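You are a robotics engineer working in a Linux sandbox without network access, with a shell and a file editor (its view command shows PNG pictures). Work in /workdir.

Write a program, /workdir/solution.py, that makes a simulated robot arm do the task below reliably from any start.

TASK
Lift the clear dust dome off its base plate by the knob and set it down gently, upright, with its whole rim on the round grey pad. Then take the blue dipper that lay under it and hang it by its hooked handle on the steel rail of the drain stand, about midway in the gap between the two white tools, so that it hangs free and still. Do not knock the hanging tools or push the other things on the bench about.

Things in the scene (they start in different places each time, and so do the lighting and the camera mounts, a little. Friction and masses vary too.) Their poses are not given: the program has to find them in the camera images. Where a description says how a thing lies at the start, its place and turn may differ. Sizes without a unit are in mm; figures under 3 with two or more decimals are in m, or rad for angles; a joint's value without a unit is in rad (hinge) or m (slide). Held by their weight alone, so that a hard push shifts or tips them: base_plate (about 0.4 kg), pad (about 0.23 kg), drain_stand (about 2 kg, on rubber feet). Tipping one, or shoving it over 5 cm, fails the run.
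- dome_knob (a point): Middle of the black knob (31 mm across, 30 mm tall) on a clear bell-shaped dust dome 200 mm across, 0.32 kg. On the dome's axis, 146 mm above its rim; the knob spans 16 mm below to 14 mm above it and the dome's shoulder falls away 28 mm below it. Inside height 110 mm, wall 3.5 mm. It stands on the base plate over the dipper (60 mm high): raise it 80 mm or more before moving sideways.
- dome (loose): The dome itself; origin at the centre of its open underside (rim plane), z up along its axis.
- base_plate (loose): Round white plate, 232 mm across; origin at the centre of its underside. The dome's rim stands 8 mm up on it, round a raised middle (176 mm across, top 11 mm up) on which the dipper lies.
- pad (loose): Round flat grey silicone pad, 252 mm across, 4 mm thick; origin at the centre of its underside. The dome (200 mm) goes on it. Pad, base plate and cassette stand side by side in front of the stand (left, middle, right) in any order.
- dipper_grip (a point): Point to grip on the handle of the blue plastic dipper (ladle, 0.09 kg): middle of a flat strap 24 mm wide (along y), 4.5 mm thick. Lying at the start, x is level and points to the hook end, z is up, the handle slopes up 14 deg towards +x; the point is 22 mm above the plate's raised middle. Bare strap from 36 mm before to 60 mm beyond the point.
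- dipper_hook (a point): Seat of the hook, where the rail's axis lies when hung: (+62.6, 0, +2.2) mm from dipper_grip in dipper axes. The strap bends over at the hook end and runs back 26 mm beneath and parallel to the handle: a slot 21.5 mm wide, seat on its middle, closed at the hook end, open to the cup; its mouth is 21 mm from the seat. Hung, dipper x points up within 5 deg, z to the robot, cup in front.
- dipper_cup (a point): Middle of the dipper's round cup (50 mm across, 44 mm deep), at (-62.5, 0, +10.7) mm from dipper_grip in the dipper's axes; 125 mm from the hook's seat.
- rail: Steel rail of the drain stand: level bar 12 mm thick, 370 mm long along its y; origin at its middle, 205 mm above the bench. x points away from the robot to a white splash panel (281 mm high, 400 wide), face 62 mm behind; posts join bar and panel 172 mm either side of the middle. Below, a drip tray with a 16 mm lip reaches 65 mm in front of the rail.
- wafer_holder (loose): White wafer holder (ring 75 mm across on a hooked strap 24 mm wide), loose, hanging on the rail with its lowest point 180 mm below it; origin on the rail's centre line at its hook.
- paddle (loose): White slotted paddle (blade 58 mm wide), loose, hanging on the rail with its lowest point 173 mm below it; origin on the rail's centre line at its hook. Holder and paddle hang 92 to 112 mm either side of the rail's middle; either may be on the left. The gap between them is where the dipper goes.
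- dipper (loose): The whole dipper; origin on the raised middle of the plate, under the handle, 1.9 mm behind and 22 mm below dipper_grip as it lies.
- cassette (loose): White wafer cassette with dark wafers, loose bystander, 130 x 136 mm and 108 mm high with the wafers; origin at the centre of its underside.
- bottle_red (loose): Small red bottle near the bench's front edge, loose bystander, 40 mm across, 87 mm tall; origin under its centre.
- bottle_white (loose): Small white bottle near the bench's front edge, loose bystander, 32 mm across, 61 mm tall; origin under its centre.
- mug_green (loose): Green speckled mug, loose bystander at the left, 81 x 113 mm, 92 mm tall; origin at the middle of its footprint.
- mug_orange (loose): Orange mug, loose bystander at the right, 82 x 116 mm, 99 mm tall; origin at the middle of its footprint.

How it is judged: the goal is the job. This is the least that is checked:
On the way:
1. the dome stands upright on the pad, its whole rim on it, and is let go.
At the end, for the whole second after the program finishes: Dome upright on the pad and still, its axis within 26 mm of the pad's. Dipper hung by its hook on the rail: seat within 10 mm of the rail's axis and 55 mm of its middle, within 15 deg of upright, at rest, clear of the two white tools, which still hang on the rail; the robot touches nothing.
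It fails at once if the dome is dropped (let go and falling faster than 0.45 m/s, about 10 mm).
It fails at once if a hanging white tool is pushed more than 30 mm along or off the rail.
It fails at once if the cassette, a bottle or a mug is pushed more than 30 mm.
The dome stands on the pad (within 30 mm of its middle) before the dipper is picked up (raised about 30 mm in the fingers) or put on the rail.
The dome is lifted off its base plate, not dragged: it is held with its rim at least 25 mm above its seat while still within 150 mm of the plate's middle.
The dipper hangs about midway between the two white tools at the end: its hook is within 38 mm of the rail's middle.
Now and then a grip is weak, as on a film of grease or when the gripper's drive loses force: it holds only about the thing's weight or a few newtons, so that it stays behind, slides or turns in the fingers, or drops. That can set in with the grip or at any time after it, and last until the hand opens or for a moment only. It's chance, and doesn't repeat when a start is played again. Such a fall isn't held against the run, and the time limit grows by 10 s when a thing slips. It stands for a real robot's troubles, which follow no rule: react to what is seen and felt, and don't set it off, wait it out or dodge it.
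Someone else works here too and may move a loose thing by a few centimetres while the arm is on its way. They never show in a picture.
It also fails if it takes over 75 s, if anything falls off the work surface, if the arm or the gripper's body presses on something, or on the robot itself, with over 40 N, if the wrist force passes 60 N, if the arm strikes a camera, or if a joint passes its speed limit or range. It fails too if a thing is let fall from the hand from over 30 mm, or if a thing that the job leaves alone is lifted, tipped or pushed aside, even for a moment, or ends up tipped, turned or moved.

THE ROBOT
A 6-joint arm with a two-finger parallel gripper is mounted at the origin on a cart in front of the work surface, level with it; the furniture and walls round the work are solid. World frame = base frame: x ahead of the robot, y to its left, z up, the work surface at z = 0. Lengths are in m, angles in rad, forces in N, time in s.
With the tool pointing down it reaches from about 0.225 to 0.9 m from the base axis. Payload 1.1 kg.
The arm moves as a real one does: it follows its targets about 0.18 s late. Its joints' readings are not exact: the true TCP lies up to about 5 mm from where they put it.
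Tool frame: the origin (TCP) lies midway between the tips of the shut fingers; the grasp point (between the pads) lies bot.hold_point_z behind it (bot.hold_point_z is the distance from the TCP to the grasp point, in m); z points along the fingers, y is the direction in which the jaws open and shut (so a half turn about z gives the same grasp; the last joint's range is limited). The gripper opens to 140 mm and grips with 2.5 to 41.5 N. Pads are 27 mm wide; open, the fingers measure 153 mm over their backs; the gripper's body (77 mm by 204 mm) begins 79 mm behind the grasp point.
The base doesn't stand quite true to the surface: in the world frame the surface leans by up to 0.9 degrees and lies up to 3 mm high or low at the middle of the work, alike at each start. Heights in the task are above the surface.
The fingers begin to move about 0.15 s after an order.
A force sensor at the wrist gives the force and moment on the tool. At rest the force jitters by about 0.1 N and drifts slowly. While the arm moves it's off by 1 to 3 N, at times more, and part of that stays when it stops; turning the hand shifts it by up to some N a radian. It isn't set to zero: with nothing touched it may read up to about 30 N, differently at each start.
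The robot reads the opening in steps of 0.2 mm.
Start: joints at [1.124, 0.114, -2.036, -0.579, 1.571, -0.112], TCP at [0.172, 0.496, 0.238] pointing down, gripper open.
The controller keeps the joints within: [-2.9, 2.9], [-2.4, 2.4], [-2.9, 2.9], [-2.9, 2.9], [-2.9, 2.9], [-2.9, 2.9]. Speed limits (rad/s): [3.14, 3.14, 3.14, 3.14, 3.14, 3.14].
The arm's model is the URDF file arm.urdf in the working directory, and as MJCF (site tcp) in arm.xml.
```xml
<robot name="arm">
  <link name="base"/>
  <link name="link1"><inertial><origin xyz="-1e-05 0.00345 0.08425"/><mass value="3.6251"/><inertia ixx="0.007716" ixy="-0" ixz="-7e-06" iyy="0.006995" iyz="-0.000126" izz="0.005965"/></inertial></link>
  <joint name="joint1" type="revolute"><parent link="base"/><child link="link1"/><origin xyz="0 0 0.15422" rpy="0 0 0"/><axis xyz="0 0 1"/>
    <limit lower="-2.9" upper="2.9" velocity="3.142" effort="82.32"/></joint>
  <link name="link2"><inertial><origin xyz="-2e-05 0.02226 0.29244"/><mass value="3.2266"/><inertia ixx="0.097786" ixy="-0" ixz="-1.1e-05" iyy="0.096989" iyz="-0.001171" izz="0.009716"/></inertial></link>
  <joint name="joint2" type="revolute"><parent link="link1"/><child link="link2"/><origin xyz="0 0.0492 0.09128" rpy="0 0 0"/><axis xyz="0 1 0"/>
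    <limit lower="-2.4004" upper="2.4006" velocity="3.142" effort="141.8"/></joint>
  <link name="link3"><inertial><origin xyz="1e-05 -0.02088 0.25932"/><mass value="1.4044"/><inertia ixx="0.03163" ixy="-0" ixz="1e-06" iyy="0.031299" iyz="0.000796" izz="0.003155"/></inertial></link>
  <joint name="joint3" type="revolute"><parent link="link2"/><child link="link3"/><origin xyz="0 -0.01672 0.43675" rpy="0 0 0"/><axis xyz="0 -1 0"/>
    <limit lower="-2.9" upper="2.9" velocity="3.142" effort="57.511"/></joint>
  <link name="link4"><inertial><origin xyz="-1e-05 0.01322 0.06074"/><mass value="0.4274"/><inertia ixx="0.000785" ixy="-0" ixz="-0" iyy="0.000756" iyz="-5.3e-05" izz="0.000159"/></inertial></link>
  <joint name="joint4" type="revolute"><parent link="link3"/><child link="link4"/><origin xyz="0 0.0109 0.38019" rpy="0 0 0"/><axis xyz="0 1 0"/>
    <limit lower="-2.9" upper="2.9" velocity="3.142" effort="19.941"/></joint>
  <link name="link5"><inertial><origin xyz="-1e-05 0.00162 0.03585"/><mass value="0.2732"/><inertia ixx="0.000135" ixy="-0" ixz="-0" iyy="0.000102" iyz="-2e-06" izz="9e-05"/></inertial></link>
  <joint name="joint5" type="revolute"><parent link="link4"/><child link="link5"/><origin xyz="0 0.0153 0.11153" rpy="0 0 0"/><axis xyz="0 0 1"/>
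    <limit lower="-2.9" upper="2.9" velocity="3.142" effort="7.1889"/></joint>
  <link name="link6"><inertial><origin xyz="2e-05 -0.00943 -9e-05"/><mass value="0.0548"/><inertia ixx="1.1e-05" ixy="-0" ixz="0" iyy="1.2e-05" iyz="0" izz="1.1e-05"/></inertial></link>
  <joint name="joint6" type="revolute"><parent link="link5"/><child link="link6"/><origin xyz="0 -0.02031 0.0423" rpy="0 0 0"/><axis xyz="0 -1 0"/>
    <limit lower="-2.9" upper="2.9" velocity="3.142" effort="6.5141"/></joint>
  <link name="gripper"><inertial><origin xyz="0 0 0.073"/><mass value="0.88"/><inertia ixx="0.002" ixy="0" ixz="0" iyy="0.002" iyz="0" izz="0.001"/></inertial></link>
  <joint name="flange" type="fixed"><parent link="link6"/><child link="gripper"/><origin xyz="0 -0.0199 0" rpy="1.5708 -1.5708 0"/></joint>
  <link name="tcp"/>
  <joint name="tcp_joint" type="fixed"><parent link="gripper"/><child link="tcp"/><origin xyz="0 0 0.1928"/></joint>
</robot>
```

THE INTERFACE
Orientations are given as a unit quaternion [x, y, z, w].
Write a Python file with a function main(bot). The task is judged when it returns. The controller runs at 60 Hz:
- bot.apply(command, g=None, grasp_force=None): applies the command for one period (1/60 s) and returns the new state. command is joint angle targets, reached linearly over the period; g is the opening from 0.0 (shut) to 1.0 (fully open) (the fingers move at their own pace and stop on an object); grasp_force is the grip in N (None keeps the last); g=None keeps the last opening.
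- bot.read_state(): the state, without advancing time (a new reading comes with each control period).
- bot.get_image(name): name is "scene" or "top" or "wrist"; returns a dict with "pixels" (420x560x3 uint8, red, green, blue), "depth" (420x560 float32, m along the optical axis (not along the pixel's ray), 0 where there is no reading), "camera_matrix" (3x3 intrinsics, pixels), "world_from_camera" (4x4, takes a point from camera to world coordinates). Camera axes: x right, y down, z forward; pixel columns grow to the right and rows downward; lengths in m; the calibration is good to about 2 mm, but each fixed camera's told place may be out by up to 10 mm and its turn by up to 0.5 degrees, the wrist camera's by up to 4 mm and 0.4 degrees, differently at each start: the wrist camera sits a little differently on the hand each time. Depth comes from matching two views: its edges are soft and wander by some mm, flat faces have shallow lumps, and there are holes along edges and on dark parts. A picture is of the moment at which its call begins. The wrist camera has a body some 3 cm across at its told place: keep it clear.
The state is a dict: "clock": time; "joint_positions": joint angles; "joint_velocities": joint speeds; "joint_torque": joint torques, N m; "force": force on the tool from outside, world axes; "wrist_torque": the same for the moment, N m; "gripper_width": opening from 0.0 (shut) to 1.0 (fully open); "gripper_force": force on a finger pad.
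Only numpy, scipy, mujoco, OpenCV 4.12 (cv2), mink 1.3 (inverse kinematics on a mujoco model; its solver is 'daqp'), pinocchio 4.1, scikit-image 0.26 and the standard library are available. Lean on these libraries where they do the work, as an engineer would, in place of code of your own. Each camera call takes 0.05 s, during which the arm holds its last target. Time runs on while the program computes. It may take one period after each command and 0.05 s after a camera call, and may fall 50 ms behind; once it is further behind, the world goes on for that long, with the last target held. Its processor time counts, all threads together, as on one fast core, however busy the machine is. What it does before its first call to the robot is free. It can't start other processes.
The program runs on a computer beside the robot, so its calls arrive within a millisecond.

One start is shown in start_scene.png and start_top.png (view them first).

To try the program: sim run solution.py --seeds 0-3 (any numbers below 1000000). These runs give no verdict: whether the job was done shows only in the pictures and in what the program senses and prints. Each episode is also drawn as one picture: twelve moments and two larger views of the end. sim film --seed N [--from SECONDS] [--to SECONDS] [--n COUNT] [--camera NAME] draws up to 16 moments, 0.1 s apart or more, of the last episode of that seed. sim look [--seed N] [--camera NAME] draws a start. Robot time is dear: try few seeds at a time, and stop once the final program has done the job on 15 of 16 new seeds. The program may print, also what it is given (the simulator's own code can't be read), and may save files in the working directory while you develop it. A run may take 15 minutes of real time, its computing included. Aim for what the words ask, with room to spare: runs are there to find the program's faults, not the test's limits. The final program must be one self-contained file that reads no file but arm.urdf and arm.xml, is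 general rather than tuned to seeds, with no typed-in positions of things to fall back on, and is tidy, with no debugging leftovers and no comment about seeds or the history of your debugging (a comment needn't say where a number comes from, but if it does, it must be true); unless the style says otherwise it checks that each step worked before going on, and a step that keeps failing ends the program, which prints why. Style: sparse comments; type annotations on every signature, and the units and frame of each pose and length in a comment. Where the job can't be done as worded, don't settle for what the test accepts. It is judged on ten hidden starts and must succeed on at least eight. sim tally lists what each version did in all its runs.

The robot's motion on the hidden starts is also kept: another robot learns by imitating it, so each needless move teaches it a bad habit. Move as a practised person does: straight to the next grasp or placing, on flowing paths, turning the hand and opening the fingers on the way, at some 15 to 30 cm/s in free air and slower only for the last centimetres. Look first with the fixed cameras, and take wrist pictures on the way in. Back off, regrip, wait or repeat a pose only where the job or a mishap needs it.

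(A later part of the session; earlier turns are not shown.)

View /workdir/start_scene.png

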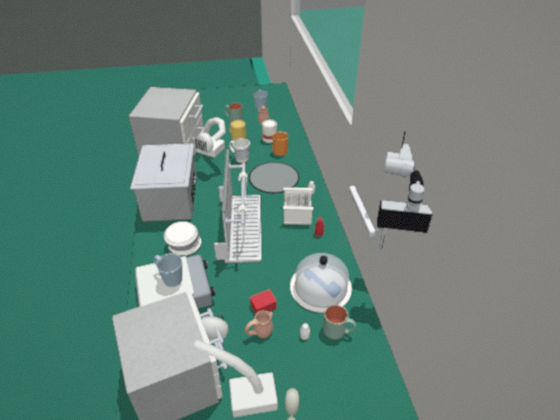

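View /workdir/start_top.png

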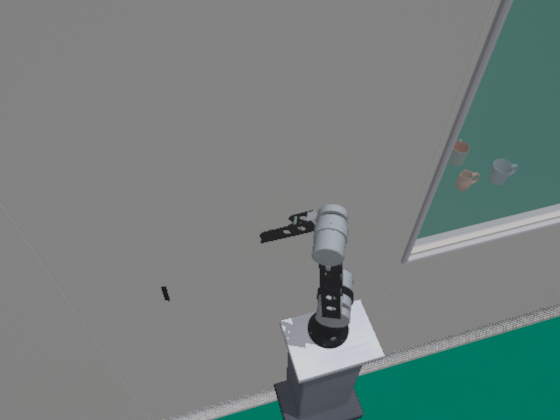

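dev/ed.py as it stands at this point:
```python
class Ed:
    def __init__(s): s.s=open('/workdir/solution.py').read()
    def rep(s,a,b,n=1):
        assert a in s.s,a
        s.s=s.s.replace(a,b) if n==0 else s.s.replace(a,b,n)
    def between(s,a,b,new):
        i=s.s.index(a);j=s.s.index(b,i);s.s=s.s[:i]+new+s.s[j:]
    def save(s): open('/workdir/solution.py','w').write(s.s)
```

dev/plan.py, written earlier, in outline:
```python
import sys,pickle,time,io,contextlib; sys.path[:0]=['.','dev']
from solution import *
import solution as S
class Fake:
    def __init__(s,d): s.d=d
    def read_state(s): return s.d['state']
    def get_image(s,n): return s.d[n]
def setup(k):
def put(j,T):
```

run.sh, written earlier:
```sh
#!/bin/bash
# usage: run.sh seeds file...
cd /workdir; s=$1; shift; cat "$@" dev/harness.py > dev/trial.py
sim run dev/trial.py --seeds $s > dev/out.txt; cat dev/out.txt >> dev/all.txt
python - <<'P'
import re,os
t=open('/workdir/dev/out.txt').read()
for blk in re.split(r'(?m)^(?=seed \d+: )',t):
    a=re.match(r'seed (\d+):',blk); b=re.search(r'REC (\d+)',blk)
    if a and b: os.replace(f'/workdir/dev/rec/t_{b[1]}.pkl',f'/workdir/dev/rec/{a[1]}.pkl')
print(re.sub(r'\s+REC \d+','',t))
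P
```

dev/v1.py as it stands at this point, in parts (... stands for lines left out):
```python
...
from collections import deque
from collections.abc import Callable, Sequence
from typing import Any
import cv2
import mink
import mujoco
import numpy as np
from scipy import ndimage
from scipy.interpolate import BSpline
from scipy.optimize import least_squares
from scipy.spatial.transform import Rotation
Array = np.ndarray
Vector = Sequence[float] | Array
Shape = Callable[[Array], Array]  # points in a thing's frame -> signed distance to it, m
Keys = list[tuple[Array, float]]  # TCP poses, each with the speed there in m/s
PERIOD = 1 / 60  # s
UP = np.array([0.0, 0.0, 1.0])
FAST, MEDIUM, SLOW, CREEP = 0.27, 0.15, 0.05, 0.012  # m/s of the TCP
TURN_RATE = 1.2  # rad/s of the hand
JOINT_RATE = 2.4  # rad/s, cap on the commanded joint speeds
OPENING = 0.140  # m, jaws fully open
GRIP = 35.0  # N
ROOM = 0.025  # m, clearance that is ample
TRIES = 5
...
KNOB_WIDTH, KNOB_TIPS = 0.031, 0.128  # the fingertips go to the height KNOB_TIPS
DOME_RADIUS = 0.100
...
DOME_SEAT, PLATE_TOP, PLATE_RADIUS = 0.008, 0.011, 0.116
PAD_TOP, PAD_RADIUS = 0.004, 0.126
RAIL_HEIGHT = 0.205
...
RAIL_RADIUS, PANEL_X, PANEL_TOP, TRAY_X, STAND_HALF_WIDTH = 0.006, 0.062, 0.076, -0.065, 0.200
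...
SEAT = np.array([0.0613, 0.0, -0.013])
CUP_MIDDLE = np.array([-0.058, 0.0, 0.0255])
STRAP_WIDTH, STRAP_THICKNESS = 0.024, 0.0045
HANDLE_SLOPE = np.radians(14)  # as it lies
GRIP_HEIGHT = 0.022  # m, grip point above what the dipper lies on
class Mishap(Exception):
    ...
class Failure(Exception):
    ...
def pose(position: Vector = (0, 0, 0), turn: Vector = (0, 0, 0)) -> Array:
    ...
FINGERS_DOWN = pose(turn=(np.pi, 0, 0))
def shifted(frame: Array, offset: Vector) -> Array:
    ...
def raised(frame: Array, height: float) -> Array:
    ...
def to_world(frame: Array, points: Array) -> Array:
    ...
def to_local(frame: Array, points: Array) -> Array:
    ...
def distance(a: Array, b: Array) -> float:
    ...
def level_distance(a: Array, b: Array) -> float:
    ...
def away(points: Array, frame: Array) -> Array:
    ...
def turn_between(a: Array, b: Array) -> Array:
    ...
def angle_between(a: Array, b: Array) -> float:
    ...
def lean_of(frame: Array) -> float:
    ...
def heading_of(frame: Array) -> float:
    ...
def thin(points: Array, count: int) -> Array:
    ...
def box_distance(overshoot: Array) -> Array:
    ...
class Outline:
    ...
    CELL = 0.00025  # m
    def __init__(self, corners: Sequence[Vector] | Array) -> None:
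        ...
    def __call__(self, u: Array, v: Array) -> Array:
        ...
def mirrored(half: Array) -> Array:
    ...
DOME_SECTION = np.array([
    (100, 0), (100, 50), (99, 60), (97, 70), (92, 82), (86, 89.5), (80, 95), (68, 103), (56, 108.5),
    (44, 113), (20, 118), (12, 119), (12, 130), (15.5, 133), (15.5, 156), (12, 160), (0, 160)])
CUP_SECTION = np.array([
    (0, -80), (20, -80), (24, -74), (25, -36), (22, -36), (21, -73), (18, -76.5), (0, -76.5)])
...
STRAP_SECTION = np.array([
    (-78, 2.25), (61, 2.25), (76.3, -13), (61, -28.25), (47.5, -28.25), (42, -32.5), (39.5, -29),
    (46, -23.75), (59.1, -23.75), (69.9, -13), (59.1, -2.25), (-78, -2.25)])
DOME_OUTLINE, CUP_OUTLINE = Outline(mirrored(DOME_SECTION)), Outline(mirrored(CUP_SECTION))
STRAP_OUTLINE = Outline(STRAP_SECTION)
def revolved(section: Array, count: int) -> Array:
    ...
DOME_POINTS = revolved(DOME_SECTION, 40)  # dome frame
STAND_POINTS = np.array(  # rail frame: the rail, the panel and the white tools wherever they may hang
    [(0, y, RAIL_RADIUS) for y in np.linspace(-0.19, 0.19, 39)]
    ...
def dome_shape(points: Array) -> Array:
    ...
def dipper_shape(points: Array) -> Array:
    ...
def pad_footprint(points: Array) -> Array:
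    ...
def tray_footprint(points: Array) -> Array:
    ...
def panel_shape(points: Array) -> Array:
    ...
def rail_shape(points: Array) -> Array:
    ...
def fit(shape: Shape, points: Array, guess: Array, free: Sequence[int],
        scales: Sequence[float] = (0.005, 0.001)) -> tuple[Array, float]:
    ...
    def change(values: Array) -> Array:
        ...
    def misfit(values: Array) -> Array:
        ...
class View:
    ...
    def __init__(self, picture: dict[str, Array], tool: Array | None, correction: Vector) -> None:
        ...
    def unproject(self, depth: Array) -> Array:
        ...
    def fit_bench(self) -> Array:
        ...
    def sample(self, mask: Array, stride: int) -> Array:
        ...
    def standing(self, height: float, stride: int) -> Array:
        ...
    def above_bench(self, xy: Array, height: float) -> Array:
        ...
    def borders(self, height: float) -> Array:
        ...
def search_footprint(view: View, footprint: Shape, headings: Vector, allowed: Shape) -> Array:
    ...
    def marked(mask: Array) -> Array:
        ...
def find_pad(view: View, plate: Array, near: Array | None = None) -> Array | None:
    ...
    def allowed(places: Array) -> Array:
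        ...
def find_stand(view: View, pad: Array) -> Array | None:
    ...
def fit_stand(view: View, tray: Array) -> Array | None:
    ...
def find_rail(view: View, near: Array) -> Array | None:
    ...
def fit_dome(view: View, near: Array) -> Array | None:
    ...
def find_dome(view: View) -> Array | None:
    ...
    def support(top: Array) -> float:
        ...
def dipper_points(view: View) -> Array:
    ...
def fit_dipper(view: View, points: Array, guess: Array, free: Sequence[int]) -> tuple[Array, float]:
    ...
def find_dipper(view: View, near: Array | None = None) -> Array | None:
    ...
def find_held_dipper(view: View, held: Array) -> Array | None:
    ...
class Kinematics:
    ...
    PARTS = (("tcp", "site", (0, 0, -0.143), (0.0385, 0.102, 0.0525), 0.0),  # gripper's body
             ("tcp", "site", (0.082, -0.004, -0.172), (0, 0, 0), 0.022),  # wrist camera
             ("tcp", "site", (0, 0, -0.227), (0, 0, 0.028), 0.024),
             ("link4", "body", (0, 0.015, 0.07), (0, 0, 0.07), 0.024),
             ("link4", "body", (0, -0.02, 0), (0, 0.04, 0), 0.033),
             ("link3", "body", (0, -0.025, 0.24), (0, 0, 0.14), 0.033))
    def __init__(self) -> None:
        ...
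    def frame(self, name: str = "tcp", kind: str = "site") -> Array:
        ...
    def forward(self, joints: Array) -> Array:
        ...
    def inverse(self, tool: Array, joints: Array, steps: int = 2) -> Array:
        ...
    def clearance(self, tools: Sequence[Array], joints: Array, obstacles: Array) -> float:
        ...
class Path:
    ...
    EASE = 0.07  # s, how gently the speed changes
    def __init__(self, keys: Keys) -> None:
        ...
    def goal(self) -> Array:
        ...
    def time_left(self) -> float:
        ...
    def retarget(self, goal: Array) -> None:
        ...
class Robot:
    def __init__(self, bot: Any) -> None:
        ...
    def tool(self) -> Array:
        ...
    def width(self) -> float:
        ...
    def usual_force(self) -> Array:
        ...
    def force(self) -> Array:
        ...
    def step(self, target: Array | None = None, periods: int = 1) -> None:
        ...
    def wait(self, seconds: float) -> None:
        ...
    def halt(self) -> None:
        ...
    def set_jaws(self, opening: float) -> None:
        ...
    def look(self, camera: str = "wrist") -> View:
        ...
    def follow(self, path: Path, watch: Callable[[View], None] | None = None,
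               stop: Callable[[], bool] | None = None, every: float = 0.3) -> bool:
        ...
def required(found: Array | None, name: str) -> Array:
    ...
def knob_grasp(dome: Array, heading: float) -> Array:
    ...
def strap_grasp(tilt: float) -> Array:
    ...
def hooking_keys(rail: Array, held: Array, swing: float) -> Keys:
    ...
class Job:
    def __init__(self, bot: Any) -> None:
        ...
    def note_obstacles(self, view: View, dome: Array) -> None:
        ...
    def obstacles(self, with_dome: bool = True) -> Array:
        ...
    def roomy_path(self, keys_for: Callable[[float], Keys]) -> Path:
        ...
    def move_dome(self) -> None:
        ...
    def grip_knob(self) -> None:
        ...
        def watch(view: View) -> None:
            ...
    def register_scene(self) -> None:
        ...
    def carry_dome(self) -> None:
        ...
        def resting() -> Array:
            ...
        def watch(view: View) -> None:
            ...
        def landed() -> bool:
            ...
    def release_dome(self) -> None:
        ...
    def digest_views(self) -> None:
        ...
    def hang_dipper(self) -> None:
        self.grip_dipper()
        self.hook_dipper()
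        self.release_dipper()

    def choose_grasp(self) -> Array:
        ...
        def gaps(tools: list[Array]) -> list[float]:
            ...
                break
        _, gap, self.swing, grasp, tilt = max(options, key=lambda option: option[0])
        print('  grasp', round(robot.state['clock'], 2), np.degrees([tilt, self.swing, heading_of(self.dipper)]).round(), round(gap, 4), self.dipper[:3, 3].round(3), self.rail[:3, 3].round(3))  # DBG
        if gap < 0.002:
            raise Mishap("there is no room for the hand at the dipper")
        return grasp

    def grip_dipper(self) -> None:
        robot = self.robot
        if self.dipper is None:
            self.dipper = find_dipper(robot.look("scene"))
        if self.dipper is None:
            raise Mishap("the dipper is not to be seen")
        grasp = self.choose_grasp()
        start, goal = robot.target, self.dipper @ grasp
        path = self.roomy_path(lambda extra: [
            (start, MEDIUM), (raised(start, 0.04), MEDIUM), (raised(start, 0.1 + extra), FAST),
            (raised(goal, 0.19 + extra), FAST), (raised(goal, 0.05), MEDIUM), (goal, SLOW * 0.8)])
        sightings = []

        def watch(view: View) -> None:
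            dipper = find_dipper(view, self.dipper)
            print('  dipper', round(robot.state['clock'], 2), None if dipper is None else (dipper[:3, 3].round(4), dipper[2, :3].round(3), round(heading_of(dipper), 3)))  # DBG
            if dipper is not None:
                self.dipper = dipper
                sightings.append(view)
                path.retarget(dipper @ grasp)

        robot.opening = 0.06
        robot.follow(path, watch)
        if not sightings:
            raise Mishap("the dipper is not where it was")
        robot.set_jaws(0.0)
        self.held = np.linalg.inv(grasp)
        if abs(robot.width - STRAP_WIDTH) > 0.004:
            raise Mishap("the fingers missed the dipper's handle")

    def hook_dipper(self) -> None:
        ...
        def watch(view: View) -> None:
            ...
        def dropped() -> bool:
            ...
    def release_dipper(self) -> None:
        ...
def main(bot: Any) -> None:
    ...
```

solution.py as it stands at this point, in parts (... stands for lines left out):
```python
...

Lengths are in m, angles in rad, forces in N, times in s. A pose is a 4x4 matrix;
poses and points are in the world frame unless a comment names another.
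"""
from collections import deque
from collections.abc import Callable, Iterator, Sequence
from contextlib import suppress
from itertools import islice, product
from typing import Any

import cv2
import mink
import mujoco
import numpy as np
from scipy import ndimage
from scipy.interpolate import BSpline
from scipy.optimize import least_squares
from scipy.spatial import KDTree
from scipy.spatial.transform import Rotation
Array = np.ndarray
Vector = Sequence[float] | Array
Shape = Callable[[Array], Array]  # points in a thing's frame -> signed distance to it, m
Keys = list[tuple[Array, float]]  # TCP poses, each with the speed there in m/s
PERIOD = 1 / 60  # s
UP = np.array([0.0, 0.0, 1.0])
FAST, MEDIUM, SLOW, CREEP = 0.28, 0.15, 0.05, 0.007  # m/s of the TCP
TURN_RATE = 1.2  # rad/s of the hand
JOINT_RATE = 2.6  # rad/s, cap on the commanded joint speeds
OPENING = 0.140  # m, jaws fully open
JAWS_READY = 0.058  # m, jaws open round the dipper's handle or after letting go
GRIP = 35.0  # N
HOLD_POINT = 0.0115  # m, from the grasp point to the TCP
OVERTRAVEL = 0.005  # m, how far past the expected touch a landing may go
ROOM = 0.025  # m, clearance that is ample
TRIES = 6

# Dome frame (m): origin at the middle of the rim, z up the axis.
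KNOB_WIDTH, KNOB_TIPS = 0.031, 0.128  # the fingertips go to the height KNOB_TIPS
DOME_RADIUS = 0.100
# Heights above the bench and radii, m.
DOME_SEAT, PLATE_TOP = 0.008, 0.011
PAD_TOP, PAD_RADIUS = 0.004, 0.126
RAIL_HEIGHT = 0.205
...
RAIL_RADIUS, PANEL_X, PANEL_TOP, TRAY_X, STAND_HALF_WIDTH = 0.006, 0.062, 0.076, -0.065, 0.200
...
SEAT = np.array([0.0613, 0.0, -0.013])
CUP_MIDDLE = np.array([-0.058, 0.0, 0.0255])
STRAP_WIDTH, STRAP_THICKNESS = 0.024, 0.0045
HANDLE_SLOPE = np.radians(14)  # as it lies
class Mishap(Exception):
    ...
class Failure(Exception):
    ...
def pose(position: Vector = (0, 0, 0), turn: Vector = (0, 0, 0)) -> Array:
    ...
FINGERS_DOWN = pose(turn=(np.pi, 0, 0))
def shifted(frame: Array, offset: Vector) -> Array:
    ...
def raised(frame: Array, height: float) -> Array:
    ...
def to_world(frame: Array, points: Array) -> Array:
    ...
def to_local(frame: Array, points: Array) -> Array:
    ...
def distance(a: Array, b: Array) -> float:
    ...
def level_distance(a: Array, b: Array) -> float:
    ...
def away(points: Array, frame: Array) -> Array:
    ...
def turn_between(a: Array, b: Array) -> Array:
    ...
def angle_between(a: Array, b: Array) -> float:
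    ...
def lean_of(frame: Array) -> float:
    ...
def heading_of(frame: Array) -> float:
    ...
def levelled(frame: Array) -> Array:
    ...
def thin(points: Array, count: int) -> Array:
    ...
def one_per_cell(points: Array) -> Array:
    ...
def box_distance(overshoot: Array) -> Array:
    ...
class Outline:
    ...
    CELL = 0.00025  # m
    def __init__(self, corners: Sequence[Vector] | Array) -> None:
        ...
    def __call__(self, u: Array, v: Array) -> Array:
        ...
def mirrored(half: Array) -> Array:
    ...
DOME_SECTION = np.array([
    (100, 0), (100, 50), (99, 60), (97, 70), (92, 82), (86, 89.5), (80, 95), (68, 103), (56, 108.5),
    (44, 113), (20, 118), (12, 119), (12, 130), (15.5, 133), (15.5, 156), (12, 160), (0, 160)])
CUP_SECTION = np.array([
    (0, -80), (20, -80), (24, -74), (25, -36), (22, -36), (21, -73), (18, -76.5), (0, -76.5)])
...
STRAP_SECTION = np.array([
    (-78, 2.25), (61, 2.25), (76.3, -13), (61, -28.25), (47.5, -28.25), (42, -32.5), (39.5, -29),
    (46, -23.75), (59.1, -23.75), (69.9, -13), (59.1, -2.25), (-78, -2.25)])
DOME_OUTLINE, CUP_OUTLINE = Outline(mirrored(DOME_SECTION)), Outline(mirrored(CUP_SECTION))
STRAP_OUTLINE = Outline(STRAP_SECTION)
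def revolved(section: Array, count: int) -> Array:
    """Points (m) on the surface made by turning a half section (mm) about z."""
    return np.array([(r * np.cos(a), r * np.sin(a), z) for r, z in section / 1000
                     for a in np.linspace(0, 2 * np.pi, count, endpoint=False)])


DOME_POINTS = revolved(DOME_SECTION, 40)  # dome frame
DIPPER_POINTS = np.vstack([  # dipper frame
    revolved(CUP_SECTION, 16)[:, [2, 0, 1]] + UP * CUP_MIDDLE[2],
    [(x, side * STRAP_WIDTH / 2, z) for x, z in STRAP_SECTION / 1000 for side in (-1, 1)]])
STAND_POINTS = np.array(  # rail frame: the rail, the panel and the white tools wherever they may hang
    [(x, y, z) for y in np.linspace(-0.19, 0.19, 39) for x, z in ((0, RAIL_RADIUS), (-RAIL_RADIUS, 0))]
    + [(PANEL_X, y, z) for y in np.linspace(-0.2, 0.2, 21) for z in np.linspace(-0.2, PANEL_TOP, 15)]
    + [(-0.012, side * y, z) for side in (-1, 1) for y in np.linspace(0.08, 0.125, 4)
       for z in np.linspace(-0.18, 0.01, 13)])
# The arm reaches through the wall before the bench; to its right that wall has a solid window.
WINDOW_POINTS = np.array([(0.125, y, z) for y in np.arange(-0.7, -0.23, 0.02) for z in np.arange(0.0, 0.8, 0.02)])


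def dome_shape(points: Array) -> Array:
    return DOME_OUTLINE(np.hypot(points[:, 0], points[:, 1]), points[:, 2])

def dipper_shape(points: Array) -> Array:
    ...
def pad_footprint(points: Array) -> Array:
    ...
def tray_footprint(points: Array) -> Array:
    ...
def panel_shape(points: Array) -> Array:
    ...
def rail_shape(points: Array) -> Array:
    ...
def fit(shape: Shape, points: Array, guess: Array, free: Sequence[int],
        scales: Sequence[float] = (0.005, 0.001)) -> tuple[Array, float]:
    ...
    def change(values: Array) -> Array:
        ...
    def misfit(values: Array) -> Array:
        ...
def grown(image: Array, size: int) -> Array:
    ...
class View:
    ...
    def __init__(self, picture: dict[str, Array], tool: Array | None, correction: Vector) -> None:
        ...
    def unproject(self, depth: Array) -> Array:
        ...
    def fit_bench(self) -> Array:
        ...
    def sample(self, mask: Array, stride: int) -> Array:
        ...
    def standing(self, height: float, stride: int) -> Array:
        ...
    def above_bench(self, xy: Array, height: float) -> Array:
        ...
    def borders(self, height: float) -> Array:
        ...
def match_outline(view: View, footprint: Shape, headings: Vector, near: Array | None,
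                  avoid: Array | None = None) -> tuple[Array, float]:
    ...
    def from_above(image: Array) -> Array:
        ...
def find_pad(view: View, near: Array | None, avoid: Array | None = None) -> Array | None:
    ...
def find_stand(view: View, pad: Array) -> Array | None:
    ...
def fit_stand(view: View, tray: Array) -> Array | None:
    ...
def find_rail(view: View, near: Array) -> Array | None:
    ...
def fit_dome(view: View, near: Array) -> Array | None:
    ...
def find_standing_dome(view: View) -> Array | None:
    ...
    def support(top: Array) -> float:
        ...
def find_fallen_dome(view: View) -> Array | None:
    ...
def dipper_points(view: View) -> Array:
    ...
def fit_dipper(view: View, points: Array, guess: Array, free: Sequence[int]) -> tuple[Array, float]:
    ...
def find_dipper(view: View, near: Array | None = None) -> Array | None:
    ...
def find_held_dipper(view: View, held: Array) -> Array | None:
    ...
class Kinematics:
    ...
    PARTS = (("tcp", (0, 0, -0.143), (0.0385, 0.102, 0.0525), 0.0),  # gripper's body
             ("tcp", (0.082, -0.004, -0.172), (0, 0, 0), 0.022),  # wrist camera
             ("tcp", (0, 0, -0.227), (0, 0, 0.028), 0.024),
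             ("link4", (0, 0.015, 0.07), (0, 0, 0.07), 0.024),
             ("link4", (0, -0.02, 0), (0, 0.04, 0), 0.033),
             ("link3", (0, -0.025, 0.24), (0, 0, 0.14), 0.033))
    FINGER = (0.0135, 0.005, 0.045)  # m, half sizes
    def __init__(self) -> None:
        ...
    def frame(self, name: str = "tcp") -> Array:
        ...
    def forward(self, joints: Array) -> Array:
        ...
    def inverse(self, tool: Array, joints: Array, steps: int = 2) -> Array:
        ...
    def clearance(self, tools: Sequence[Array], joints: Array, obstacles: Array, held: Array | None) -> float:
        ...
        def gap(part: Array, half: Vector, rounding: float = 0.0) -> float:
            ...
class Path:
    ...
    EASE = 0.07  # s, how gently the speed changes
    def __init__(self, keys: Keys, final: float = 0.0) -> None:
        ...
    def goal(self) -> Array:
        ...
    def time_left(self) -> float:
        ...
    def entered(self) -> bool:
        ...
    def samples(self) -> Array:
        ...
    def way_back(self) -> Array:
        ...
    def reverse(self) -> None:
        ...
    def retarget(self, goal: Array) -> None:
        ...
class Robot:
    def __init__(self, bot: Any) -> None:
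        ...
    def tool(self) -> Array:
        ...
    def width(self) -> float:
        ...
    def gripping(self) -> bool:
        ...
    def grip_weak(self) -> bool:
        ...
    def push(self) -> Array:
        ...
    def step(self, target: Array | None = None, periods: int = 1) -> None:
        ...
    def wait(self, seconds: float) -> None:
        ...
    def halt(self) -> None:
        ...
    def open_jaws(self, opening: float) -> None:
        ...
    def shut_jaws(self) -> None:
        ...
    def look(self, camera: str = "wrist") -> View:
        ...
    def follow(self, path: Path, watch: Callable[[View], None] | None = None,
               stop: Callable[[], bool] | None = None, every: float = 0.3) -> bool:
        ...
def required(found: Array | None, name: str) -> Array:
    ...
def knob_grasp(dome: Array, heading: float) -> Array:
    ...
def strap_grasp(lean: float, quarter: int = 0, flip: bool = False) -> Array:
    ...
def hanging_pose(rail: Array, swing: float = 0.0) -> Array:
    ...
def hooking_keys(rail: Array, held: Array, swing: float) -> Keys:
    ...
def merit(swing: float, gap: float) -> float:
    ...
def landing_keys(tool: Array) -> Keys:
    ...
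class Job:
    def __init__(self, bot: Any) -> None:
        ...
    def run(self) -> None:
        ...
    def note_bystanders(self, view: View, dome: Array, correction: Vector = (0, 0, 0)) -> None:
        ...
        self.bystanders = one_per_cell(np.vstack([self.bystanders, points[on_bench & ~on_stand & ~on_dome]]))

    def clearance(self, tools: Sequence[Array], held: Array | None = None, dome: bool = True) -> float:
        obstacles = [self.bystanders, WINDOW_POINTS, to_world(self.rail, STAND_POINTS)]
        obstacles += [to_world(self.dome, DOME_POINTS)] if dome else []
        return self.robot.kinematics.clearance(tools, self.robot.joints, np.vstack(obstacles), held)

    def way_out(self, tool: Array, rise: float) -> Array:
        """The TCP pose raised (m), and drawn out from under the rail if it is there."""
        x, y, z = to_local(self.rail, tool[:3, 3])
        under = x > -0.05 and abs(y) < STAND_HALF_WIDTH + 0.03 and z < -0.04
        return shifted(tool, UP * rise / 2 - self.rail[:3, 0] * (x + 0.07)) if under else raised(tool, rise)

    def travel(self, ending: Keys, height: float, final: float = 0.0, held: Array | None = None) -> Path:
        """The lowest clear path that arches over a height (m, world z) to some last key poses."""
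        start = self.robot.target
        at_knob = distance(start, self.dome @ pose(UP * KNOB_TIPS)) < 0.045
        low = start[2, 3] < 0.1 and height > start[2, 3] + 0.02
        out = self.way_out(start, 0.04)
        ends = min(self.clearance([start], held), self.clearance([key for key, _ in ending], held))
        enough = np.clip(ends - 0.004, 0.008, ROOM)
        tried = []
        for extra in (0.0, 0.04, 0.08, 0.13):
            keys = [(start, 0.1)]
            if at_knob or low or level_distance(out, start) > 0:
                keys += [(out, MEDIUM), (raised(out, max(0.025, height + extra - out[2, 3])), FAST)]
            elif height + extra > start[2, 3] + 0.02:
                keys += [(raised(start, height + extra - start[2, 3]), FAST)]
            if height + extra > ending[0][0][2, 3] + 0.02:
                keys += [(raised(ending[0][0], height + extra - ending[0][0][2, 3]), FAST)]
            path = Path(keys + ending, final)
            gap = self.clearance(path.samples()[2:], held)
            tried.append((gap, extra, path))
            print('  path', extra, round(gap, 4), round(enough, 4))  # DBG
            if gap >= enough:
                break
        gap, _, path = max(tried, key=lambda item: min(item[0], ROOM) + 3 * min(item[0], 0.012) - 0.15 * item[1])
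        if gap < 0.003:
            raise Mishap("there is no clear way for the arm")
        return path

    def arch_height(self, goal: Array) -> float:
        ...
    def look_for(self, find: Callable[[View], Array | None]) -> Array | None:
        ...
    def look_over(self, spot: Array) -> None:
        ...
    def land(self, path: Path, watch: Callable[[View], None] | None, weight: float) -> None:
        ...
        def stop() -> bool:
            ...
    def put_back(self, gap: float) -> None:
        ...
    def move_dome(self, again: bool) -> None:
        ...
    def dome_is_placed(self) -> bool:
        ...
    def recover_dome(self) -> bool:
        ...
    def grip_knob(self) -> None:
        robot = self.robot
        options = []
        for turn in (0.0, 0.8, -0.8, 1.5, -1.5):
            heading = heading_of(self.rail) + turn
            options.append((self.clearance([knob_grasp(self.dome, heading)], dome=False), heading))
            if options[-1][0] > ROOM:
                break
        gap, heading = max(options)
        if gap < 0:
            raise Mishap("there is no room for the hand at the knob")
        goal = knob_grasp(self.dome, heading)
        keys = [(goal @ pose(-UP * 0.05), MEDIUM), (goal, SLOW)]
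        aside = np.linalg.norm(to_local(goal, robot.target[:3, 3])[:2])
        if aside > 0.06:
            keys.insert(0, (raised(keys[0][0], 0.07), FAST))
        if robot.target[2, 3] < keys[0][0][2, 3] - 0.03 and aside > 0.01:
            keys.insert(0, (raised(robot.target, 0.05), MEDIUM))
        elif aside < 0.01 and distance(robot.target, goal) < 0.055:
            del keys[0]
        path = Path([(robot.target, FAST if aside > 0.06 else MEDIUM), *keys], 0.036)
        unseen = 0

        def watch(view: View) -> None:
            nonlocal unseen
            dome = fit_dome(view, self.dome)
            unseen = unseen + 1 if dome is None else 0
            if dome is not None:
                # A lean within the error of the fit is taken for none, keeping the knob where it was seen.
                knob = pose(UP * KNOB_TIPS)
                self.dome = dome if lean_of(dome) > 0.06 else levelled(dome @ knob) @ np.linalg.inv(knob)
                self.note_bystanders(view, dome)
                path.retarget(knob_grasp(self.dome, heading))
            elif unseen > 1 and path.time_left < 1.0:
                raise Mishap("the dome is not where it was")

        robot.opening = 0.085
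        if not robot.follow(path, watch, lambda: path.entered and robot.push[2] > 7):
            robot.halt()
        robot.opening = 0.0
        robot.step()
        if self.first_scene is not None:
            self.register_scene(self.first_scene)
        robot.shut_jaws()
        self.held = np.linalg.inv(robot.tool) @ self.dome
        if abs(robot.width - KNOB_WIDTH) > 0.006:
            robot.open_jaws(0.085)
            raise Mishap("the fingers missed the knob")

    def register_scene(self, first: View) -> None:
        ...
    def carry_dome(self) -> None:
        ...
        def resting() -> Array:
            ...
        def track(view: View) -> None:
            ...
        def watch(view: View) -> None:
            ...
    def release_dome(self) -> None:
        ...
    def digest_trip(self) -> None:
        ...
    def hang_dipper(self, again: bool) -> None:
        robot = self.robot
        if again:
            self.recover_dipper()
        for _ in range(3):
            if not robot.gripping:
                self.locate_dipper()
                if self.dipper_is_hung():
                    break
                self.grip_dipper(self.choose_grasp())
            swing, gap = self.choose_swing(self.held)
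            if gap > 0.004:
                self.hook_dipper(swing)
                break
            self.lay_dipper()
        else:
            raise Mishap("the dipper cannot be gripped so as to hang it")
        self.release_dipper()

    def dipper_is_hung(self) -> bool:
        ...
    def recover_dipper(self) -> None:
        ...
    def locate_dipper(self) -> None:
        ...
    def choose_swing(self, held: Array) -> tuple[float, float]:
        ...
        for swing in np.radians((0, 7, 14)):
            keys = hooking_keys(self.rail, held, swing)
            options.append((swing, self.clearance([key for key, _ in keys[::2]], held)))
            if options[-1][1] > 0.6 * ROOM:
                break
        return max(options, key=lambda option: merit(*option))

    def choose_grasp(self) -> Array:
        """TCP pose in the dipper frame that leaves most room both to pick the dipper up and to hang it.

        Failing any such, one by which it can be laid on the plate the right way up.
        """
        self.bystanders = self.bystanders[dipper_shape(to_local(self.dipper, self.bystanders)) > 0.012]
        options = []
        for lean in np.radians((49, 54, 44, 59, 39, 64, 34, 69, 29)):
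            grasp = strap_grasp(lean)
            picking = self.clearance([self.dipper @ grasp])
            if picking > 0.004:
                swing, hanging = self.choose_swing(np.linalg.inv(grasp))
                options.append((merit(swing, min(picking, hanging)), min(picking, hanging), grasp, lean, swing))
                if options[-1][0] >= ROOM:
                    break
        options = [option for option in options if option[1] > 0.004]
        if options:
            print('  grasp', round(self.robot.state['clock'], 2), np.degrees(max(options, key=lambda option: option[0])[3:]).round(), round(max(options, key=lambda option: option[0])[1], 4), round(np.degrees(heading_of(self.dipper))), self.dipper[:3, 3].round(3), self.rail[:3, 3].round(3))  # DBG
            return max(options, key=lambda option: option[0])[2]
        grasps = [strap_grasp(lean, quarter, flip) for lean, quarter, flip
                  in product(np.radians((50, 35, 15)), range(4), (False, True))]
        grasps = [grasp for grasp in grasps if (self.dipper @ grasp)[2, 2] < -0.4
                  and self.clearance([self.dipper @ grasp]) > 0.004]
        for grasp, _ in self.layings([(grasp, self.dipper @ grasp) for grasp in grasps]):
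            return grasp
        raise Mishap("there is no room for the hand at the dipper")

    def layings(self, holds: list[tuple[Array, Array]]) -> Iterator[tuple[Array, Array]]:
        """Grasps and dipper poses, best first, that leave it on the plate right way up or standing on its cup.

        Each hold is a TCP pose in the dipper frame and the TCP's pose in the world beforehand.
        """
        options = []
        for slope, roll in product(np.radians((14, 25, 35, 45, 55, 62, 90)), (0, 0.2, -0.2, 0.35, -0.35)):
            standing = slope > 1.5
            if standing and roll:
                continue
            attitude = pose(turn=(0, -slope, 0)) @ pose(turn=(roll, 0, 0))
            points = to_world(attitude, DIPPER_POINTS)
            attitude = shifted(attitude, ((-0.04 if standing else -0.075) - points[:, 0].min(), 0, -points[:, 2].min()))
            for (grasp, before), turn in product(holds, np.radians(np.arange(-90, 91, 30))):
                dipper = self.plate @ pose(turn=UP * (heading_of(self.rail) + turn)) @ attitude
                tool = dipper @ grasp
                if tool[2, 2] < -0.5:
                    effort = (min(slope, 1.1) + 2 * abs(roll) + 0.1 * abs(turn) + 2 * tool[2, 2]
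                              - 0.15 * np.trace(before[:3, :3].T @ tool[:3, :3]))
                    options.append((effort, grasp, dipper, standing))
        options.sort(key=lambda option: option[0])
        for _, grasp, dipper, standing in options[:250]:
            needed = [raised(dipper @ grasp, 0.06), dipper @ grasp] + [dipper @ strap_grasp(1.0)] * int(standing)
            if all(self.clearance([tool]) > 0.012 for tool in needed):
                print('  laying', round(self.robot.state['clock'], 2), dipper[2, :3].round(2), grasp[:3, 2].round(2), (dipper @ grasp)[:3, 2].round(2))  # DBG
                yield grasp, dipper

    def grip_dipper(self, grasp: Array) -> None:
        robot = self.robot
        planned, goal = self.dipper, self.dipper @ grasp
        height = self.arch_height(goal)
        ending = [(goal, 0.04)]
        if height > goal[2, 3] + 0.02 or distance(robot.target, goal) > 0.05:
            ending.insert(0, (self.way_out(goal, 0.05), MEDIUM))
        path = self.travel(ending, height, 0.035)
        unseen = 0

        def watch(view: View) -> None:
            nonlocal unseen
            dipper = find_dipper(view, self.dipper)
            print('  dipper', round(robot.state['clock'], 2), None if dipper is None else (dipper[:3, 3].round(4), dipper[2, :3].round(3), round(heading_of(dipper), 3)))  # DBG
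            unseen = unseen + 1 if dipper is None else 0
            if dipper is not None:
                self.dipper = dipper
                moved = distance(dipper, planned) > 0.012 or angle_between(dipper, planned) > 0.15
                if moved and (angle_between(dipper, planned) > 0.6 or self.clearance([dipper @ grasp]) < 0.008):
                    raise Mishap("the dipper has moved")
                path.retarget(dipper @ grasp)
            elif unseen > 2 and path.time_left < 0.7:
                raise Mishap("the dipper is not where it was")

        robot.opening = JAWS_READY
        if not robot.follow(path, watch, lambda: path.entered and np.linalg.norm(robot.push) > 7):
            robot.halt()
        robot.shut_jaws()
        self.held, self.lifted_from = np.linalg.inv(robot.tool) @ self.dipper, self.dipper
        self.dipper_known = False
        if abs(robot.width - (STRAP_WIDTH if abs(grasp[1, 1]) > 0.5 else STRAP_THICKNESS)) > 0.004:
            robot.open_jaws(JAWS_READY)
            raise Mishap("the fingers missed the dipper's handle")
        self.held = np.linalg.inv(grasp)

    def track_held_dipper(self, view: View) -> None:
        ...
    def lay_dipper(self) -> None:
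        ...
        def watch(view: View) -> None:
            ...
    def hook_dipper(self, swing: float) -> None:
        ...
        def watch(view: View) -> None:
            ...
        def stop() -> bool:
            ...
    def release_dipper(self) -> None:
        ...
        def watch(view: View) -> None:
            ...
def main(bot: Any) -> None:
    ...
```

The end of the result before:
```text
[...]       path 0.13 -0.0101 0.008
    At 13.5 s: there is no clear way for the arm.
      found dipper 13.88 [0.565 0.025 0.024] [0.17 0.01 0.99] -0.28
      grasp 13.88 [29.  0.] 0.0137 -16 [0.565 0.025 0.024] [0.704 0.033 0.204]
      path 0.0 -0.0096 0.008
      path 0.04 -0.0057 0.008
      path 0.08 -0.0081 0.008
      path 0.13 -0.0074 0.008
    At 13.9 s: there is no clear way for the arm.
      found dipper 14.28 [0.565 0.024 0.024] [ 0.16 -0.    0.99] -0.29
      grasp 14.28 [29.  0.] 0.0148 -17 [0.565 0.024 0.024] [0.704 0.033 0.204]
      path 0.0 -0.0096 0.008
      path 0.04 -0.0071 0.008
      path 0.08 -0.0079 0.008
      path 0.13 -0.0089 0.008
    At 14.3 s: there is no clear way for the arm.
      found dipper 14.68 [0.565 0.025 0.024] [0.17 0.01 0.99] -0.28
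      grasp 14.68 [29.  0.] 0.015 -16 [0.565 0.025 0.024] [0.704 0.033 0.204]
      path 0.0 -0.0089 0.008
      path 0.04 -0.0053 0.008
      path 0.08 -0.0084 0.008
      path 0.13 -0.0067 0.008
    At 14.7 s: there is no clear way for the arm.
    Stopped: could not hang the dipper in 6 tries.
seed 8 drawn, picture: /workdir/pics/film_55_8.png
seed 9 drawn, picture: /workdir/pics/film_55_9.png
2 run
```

```bash
cd /workdir; python - <<'E'
import sys; sys.path.insert(0,'dev')
from ed import Ed
e=Ed()
e.between("    def way_out(","    def travel(",'''    def standoff(self, tool: Array) -> Array:
        """Level shift (m) that takes the whole hand, at a TCP pose, out from under the rail."""
        x, y, z = to_local(self.rail, to_world(tool, HAND_POINTS)).T
        under = (np.abs(y) < STAND_HALF_WIDTH + 0.06) & (z < 0.02)
        return -self.rail[:3, 0] * max(0.0, x[under].max(initial=-1) + 0.04)

''')
e.between("        out = self.way_out(start, 0.04)","        ends = min(","")
e.between("        for extra in (0.0, 0.04, 0.08, 0.13):","            gap = self.clearance(path.samples",'''        for extra, duck in product((0.0, 0.04, 0.08, 0.13), (False, True)):
            first, last = ([shifted(tool, self.standoff(tool) + UP * 0.02)] if duck and self.standoff(tool).any() else []
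                           for tool in (raised(start, 0.035), ending[0][0]))
            if duck and not first + last:
                continue
            keys = [(start, 0.1)]
            if at_knob or low or first:
                keys += [(raised(start, 0.035), MEDIUM)] + [(tool, MEDIUM) for tool in first]
            rise = height + extra - keys[-1][0][2, 3]
            if rise > 0.02 or at_knob:
                keys += [(raised(keys[-1][0], max(rise, 0.03)), FAST)]
            arrival = [(tool, MEDIUM) for tool in last] + ending
            rise = height + extra - arrival[0][0][2, 3]
            if rise > 0.02:
                keys += [(raised(arrival[0][0], rise), FAST)]
            path = Path(keys + arrival, final)
''')
e.rep("print('  path', extra,","print('  path', extra, duck,")
e.rep("# The arm reaches through","HAND_POINTS = np.array(  # tool frame: fingertips, wrist camera, wrist and the corners of the gripper's body\n    [(0, 0, 0), (0.1, 0, -0.172), (0, 0, -0.28), *product((-0.04, 0.04), (-0.1, 0.1), (-0.09, -0.195))])\n# The arm reaches through")
e.between("    def choose_grasp(self)","    def layings(",'''    def grasps(self) -> Iterator[Array]:
        """TCP poses in the dipper frame, best first.

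        First come those that leave room both to pick the dipper up and to hang it,
        then those by which it can be laid on the plate to be gripped anew.
        """
        self.bystanders = self.bystanders[dipper_shape(to_local(self.dipper, self.bystanders)) > 0.012]
        options = []
        for lean in np.radians((49, 54, 44, 59, 39, 64, 34, 69, 29)):
            grasp = strap_grasp(lean)
            picking = self.clearance([self.dipper @ grasp])
            if picking > TIGHT:
                swing, hanging = self.choose_swing(np.linalg.inv(grasp))
                print('  option', round(np.degrees(lean)), round(np.degrees(swing)), round(picking, 4), round(hanging, 4))  # DBG
                if merit(swing, min(picking, hanging)) >= ROOM:
                    yield grasp
                elif hanging > TIGHT:
                    options.append((merit(swing, min(picking, hanging)), grasp))
        yield from (grasp for _, grasp in sorted(options, key=lambda option: -option[0])[:3])
        holds = [(grasp, self.dipper @ grasp) for grasp in starmap(
            strap_grasp, product(np.radians((50, 35, 15, -10)), range(4), (False, True)))]
        holds = [hold for hold in holds if hold[1][2, 2] < -0.4 and self.clearance([hold[1]]) > TIGHT]
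        while holds:
            grasp, _ = next(self.layings(holds), (None, None))
            if grasp is None:
                return
            yield grasp
            holds = [hold for hold in holds if hold[0] is not grasp]

''')
e.between("    def grip_dipper(","        unseen = 0\n\n        def watch(view: View) -> None:\n            nonlocal unseen\n            dipper =",'''    def grip_dipper(self) -> None:
        robot, planned = self.robot, self.dipper
        for grasp in islice(self.grasps(), 8):
            goal = planned @ grasp
            height = self.arch_height(goal)
            ending = [(goal, 0.04)]
            if height > goal[2, 3] + 0.02 or distance(robot.target, goal) > 0.05:
                ending.insert(0, (raised(goal, 0.05), MEDIUM))
            with suppress(Mishap):
                path = self.travel(ending, height, 0.035)
                break
        else:
            raise Mishap("there is no room for the hand at the dipper")
        print('  grasp', round(robot.state['clock'], 2), grasp[:3, 2].round(2), round(np.degrees(heading_of(self.dipper))), self.dipper[:3, 3].round(3), self.rail[:3, 3].round(3))  # DBG
''')
e.rep("self.grip_dipper(self.choose_grasp())","self.grip_dipper()")
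e.rep("            if gap > 0.004:\n","            if gap > TIGHT:\n")
e.rep("if gap < 0.003:\n            raise Mishap(\"there is no clear","if gap < TIGHT:\n            raise Mishap(\"there is no clear")
e.rep("ROOM = 0.025  # m, clearance that is ample","ROOM, TIGHT = 0.025, 0.004  # m, clearance that is ample and the least that will do")
e.rep("islice, product","islice, product, starmap")
e.save()
E
sed -i 's/(carry|dipper|hook|hung|corr)/(carry|dipper|hook|hung|option|landed|released)/' dev/run.sh
sim film --seed 1 --from 4.6 --to 13 --n 16 --camera wrist
cat > dev/plan2.py <<'E'
import sys; sys.path[:0]=['.','dev']
from plan import *
import collections
rng=np.random.default_rng(int(sys.argv[1]));C=collections.Counter()
class Stop(Exception): pass
def rest(kind):
    R={'normal':pose(turn=(0,-HANDLE_SLOPE,0)),'side':pose(turn=(rng.choice([-1,1])*1.37,0,0)),'back':pose(turn=(0,.42,0))@pose(turn=(np.pi,0,0)),'stand':pose(turn=(0,-np.pi/2,0))}[kind]
    return raised(R,-to_world(R,DIPPER_POINTS)[:,2].min())
for k in range(24):
  for kind in ('normal','normal','side','side','back','stand'):
    j=setup(k);r=j.robot
    def follow(path,*a,**kw): along(j,path);j.goal=path.goal;raise Stop
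    r.follow=follow
    for _ in range(200):
        f=rng.uniform();xy=(1-f)*j.plate[:2,3]+f*(j.rail[:2,3]-[.07,0])+rng.normal(0,.04,2);yaw=rng.normal(0,1.)
        D=pose((*xy,0),UP*yaw)@rest(kind);P=to_world(D,DIPPER_POINTS)
        O=np.vstack([j.bystanders,to_world(j.rail,STAND_POINTS),to_world(j.dome,DOME_POINTS)])[:,:2]
        if KDTree(O).query(P[:,:2])[0].min()>.012 and to_local(j.rail,P)[:,0].max()<0 and away(D[:3,3],j.dome)>.11: break
    if away(D[:3,3],j.plate)<.09: D=raised(D,.011)
    put(j,pose((max(xy[0]-.03,.4),xy[1],.24))@FINGERS_DOWN);j.dipper=D;steps=[];t=time.process_time()
    try:
      with contextlib.redirect_stdout(io.StringIO()):
        for n in range(3):
            try: j.grip_dipper()
            except Stop: j.held=np.linalg.inv(j.goal)@j.dipper;j.lifted_from=j.dipper
            sw,gap=j.choose_swing(j.held)
            try:
                if gap>TIGHT: steps.append('hook');j.hook_dipper(sw)
                steps.append('lay');j.lay_dipper()
            except Stop:
                if steps[-1]=='hook':break
                D2=raised(j.goal,OVERTRAVEL)@j.held; st=D2[2,0]>.99;steps[-1]+='%.0f'%np.degrees(np.arcsin(min(1,D2[2,0])))
                j.dipper=D2 if st else j.plate@pose(turn=UP*heading_of(D2))@rest('normal');put(j,raised(j.goal@pose(-UP*.03),.045))
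    except Mishap as m: steps.append('FAIL '+str(m))
    t=time.process_time()-t;ok=steps[-1]=='hook';C[kind,ok]+=1
    if not ok or t>1.5 or kind=='side' and k<6: print(k,kind,to_local(j.rail,D[:3,3]),round(yaw,1),steps,round(t,1))
print(sorted(C.items()))
E
export OMP_NUM_THREADS=1 OPENBLAS_NUM_THREADS=1; python dev/plan2.py 0
```

View /workdir/pics/part_3_1.png

```text
picture: /workdir/pics/part_3_1.png
0 side [-0.103  0.095 -0.187] -0.7 ['FAIL there is no room for the hand at the dipper'] 0.0
0 side [-0.218  0.232 -0.176] 0.4 ['lay90', 'hook'] 0.3
0 back [-0.058  0.089 -0.175] -1.3 ['FAIL there is no room for the hand at the dipper'] 0.0
1 side [-0.183  0.328 -0.179] 1.7 ['lay90', 'hook'] 0.2
1 side [-0.151  0.34  -0.179] 1.3 ['lay90', 'hook'] 0.2
2 side [-0.11  -0.087 -0.189] -1.4 ['FAIL there is no room for the hand at the dipper'] 0.0
2 side [-0.194 -0.356 -0.178] -0.1 ['lay90', 'hook'] 0.2
2 back [-0.102  0.039 -0.177] 0.7 ['FAIL there is no room for the hand at the dipper'] 0.0
3 side [-0.171 -0.106 -0.191] 0.3 ['FAIL there is no room for the hand at the dipper'] 0.0
3 side [-0.11  -0.063 -0.191] 1.1 ['FAIL there is no room for the hand at the dipper'] 0.0
3 back [-0.151 -0.116 -0.179] -0.5 ['FAIL there is no room for the hand at the dipper'] 0.0
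4 side [-0.094 -0.172 -0.187] -0.5 ['FAIL there is no room for the hand at the dipper'] 0.0
4 side [-0.25  -0.416 -0.176] 0.7 ['lay45', 'hook'] 0.3
4 back [-0.265 -0.355 -0.164] 0.1 ['lay90', 'lay14', 'lay14'] 0.7
5 side [-0.248 -0.262 -0.178] -3.1 ['lay90', 'hook'] 0.2
5 side [-0.127 -0.145 -0.189] 1.1 ['FAIL there is no room for the hand at the dipper'] 0.0
6 side [-0.106 -0.214 -0.188] 0.8 ['FAIL there is no room for the hand at the dipper'] 0.0
7 back [-0.098  0.02  -0.175] -1.5 ['FAIL there is no room for the hand at the dipper'] 0.0
8 normal [-0.059 -0.01  -0.188] -1.4 ['FAIL there is no room for the hand at the dipper'] 0.0
8 back [-0.094  0.118 -0.178] -1.5 ['FAIL there is no room for the hand at the dipper'] 0.0
9 back [-0.101 -0.005 -0.179] 0.8 ['FAIL there is no room for the hand at the dipper'] 0.0
10 normal [-0.056 -0.075 -0.186] 1.3 ['FAIL there is no room for the hand at the dipper'] 0.0
10 side [-0.183 -0.303 -0.188] 0.8 ['FAIL there is no room for the hand at the dipper'] 0.0
11 side [-0.101 -0.014 -0.187] 1.4 ['FAIL there is no room for the hand at the dipper'] 0.0
11 back [-0.088 -0.048 -0.175] -1.7 ['FAIL there is no room for the hand at the dipper'] 0.0
12 side [-0.08  -0.015 -0.192] 1.4 ['FAIL there is no room for the hand at the dipper'] 0.0
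13 back [-0.256 -0.393 -0.167] -0.4 ['FAIL there is no room for the hand at the dipper'] 0.0
14 side [-0.22   0.251 -0.189] 0.5 ['FAIL there is no room for the hand at the dipper'] 0.0
14 back [-0.095 -0.012 -0.177] -2.3 ['FAIL there is no room for the hand at the dipper'] 0.0
15 side [-0.079  0.002 -0.189] 1.2 ['FAIL there is no room for the hand at the dipper'] 0.0
15 back [-0.104  0.009 -0.177] 0.3 ['FAIL there is no room for the hand at the dipper'] 0.0
16 normal [-0.099  0.028 -0.187] -1.0 ['FAIL there is no room for the hand at the dipper'] 0.0
16 normal [-0.092  0.084 -0.187] -0.6 ['FAIL there is no room for the hand at the dipper'] 0.0
16 back [-0.207  0.223 -0.166] -0.1 ['FAIL there is no room for the hand at the dipper'] 0.2
17 side [-0.08  -0.066 -0.187] -1.5 ['FAIL there is no room for the hand at the dipper'] 0.0
17 side [-0.106 -0.082 -0.187] -0.3 ['FAIL there is no room for the hand at the dipper'] 0.0
17 back [-0.134 -0.083 -0.175] -1.1 ['FAIL there is no room for the hand at the dipper'] 0.0
18 side [-0.15   0.11  -0.178] 0.4 ['FAIL there is no room for the hand at the dipper'] 0.0
18 back [-0.124  0.068 -0.177] -1.2 ['FAIL there is no room for the hand at the dipper'] 0.0
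19 side [-0.09   0.103 -0.186] -1.1 ['FAIL there is no room for the hand at the dipper'] 0.0
19 back [-0.15   0.071 -0.174] 0.6 ['FAIL there is no room for the hand at the dipper'] 0.0
20 side [-0.158 -0.057 -0.181] -0.5 ['FAIL there is no room for the hand at the dipper'] 0.0
20 back [-0.105 -0.013 -0.18 ] -0.0 ['FAIL there is no room for the hand at the dipper'] 0.0
21 normal [-0.12  -0.099 -0.186] -0.0 ['FAIL there is no room for the hand at the dipper'] 0.1
21 side [-0.128  0.    -0.188] 0.7 ['FAIL there is no room for the hand at the dipper'] 0.0
21 side [-0.119 -0.079 -0.188] 0.7 ['FAIL there is no room for the hand at the dipper'] 0.0
21 back [-0.166 -0.093 -0.176] -0.8 ['FAIL there is no room for the hand at the dipper'] 0.0
22 side [-0.163 -0.179 -0.187] 0.7 ['FAIL there is no room for the hand at the dipper'] 0.0
22 side [-0.126 -0.135 -0.187] -0.2 ['FAIL there is no room for the hand at the dipper'] 0.0
22 back [-0.215 -0.167 -0.175] 1.3 ['FAIL there is no room for the hand at the dipper'] 0.0
23 side [-0.177  0.108 -0.189] -1.0 ['FAIL there is no room for the hand at the dipper'] 0.0
[(('back', False), 18), (('back', True), 6), (('normal', False), 5), (('normal', True), 43), (('side', False), 22), (('side', True), 26), (('stand', True), 24)]
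```

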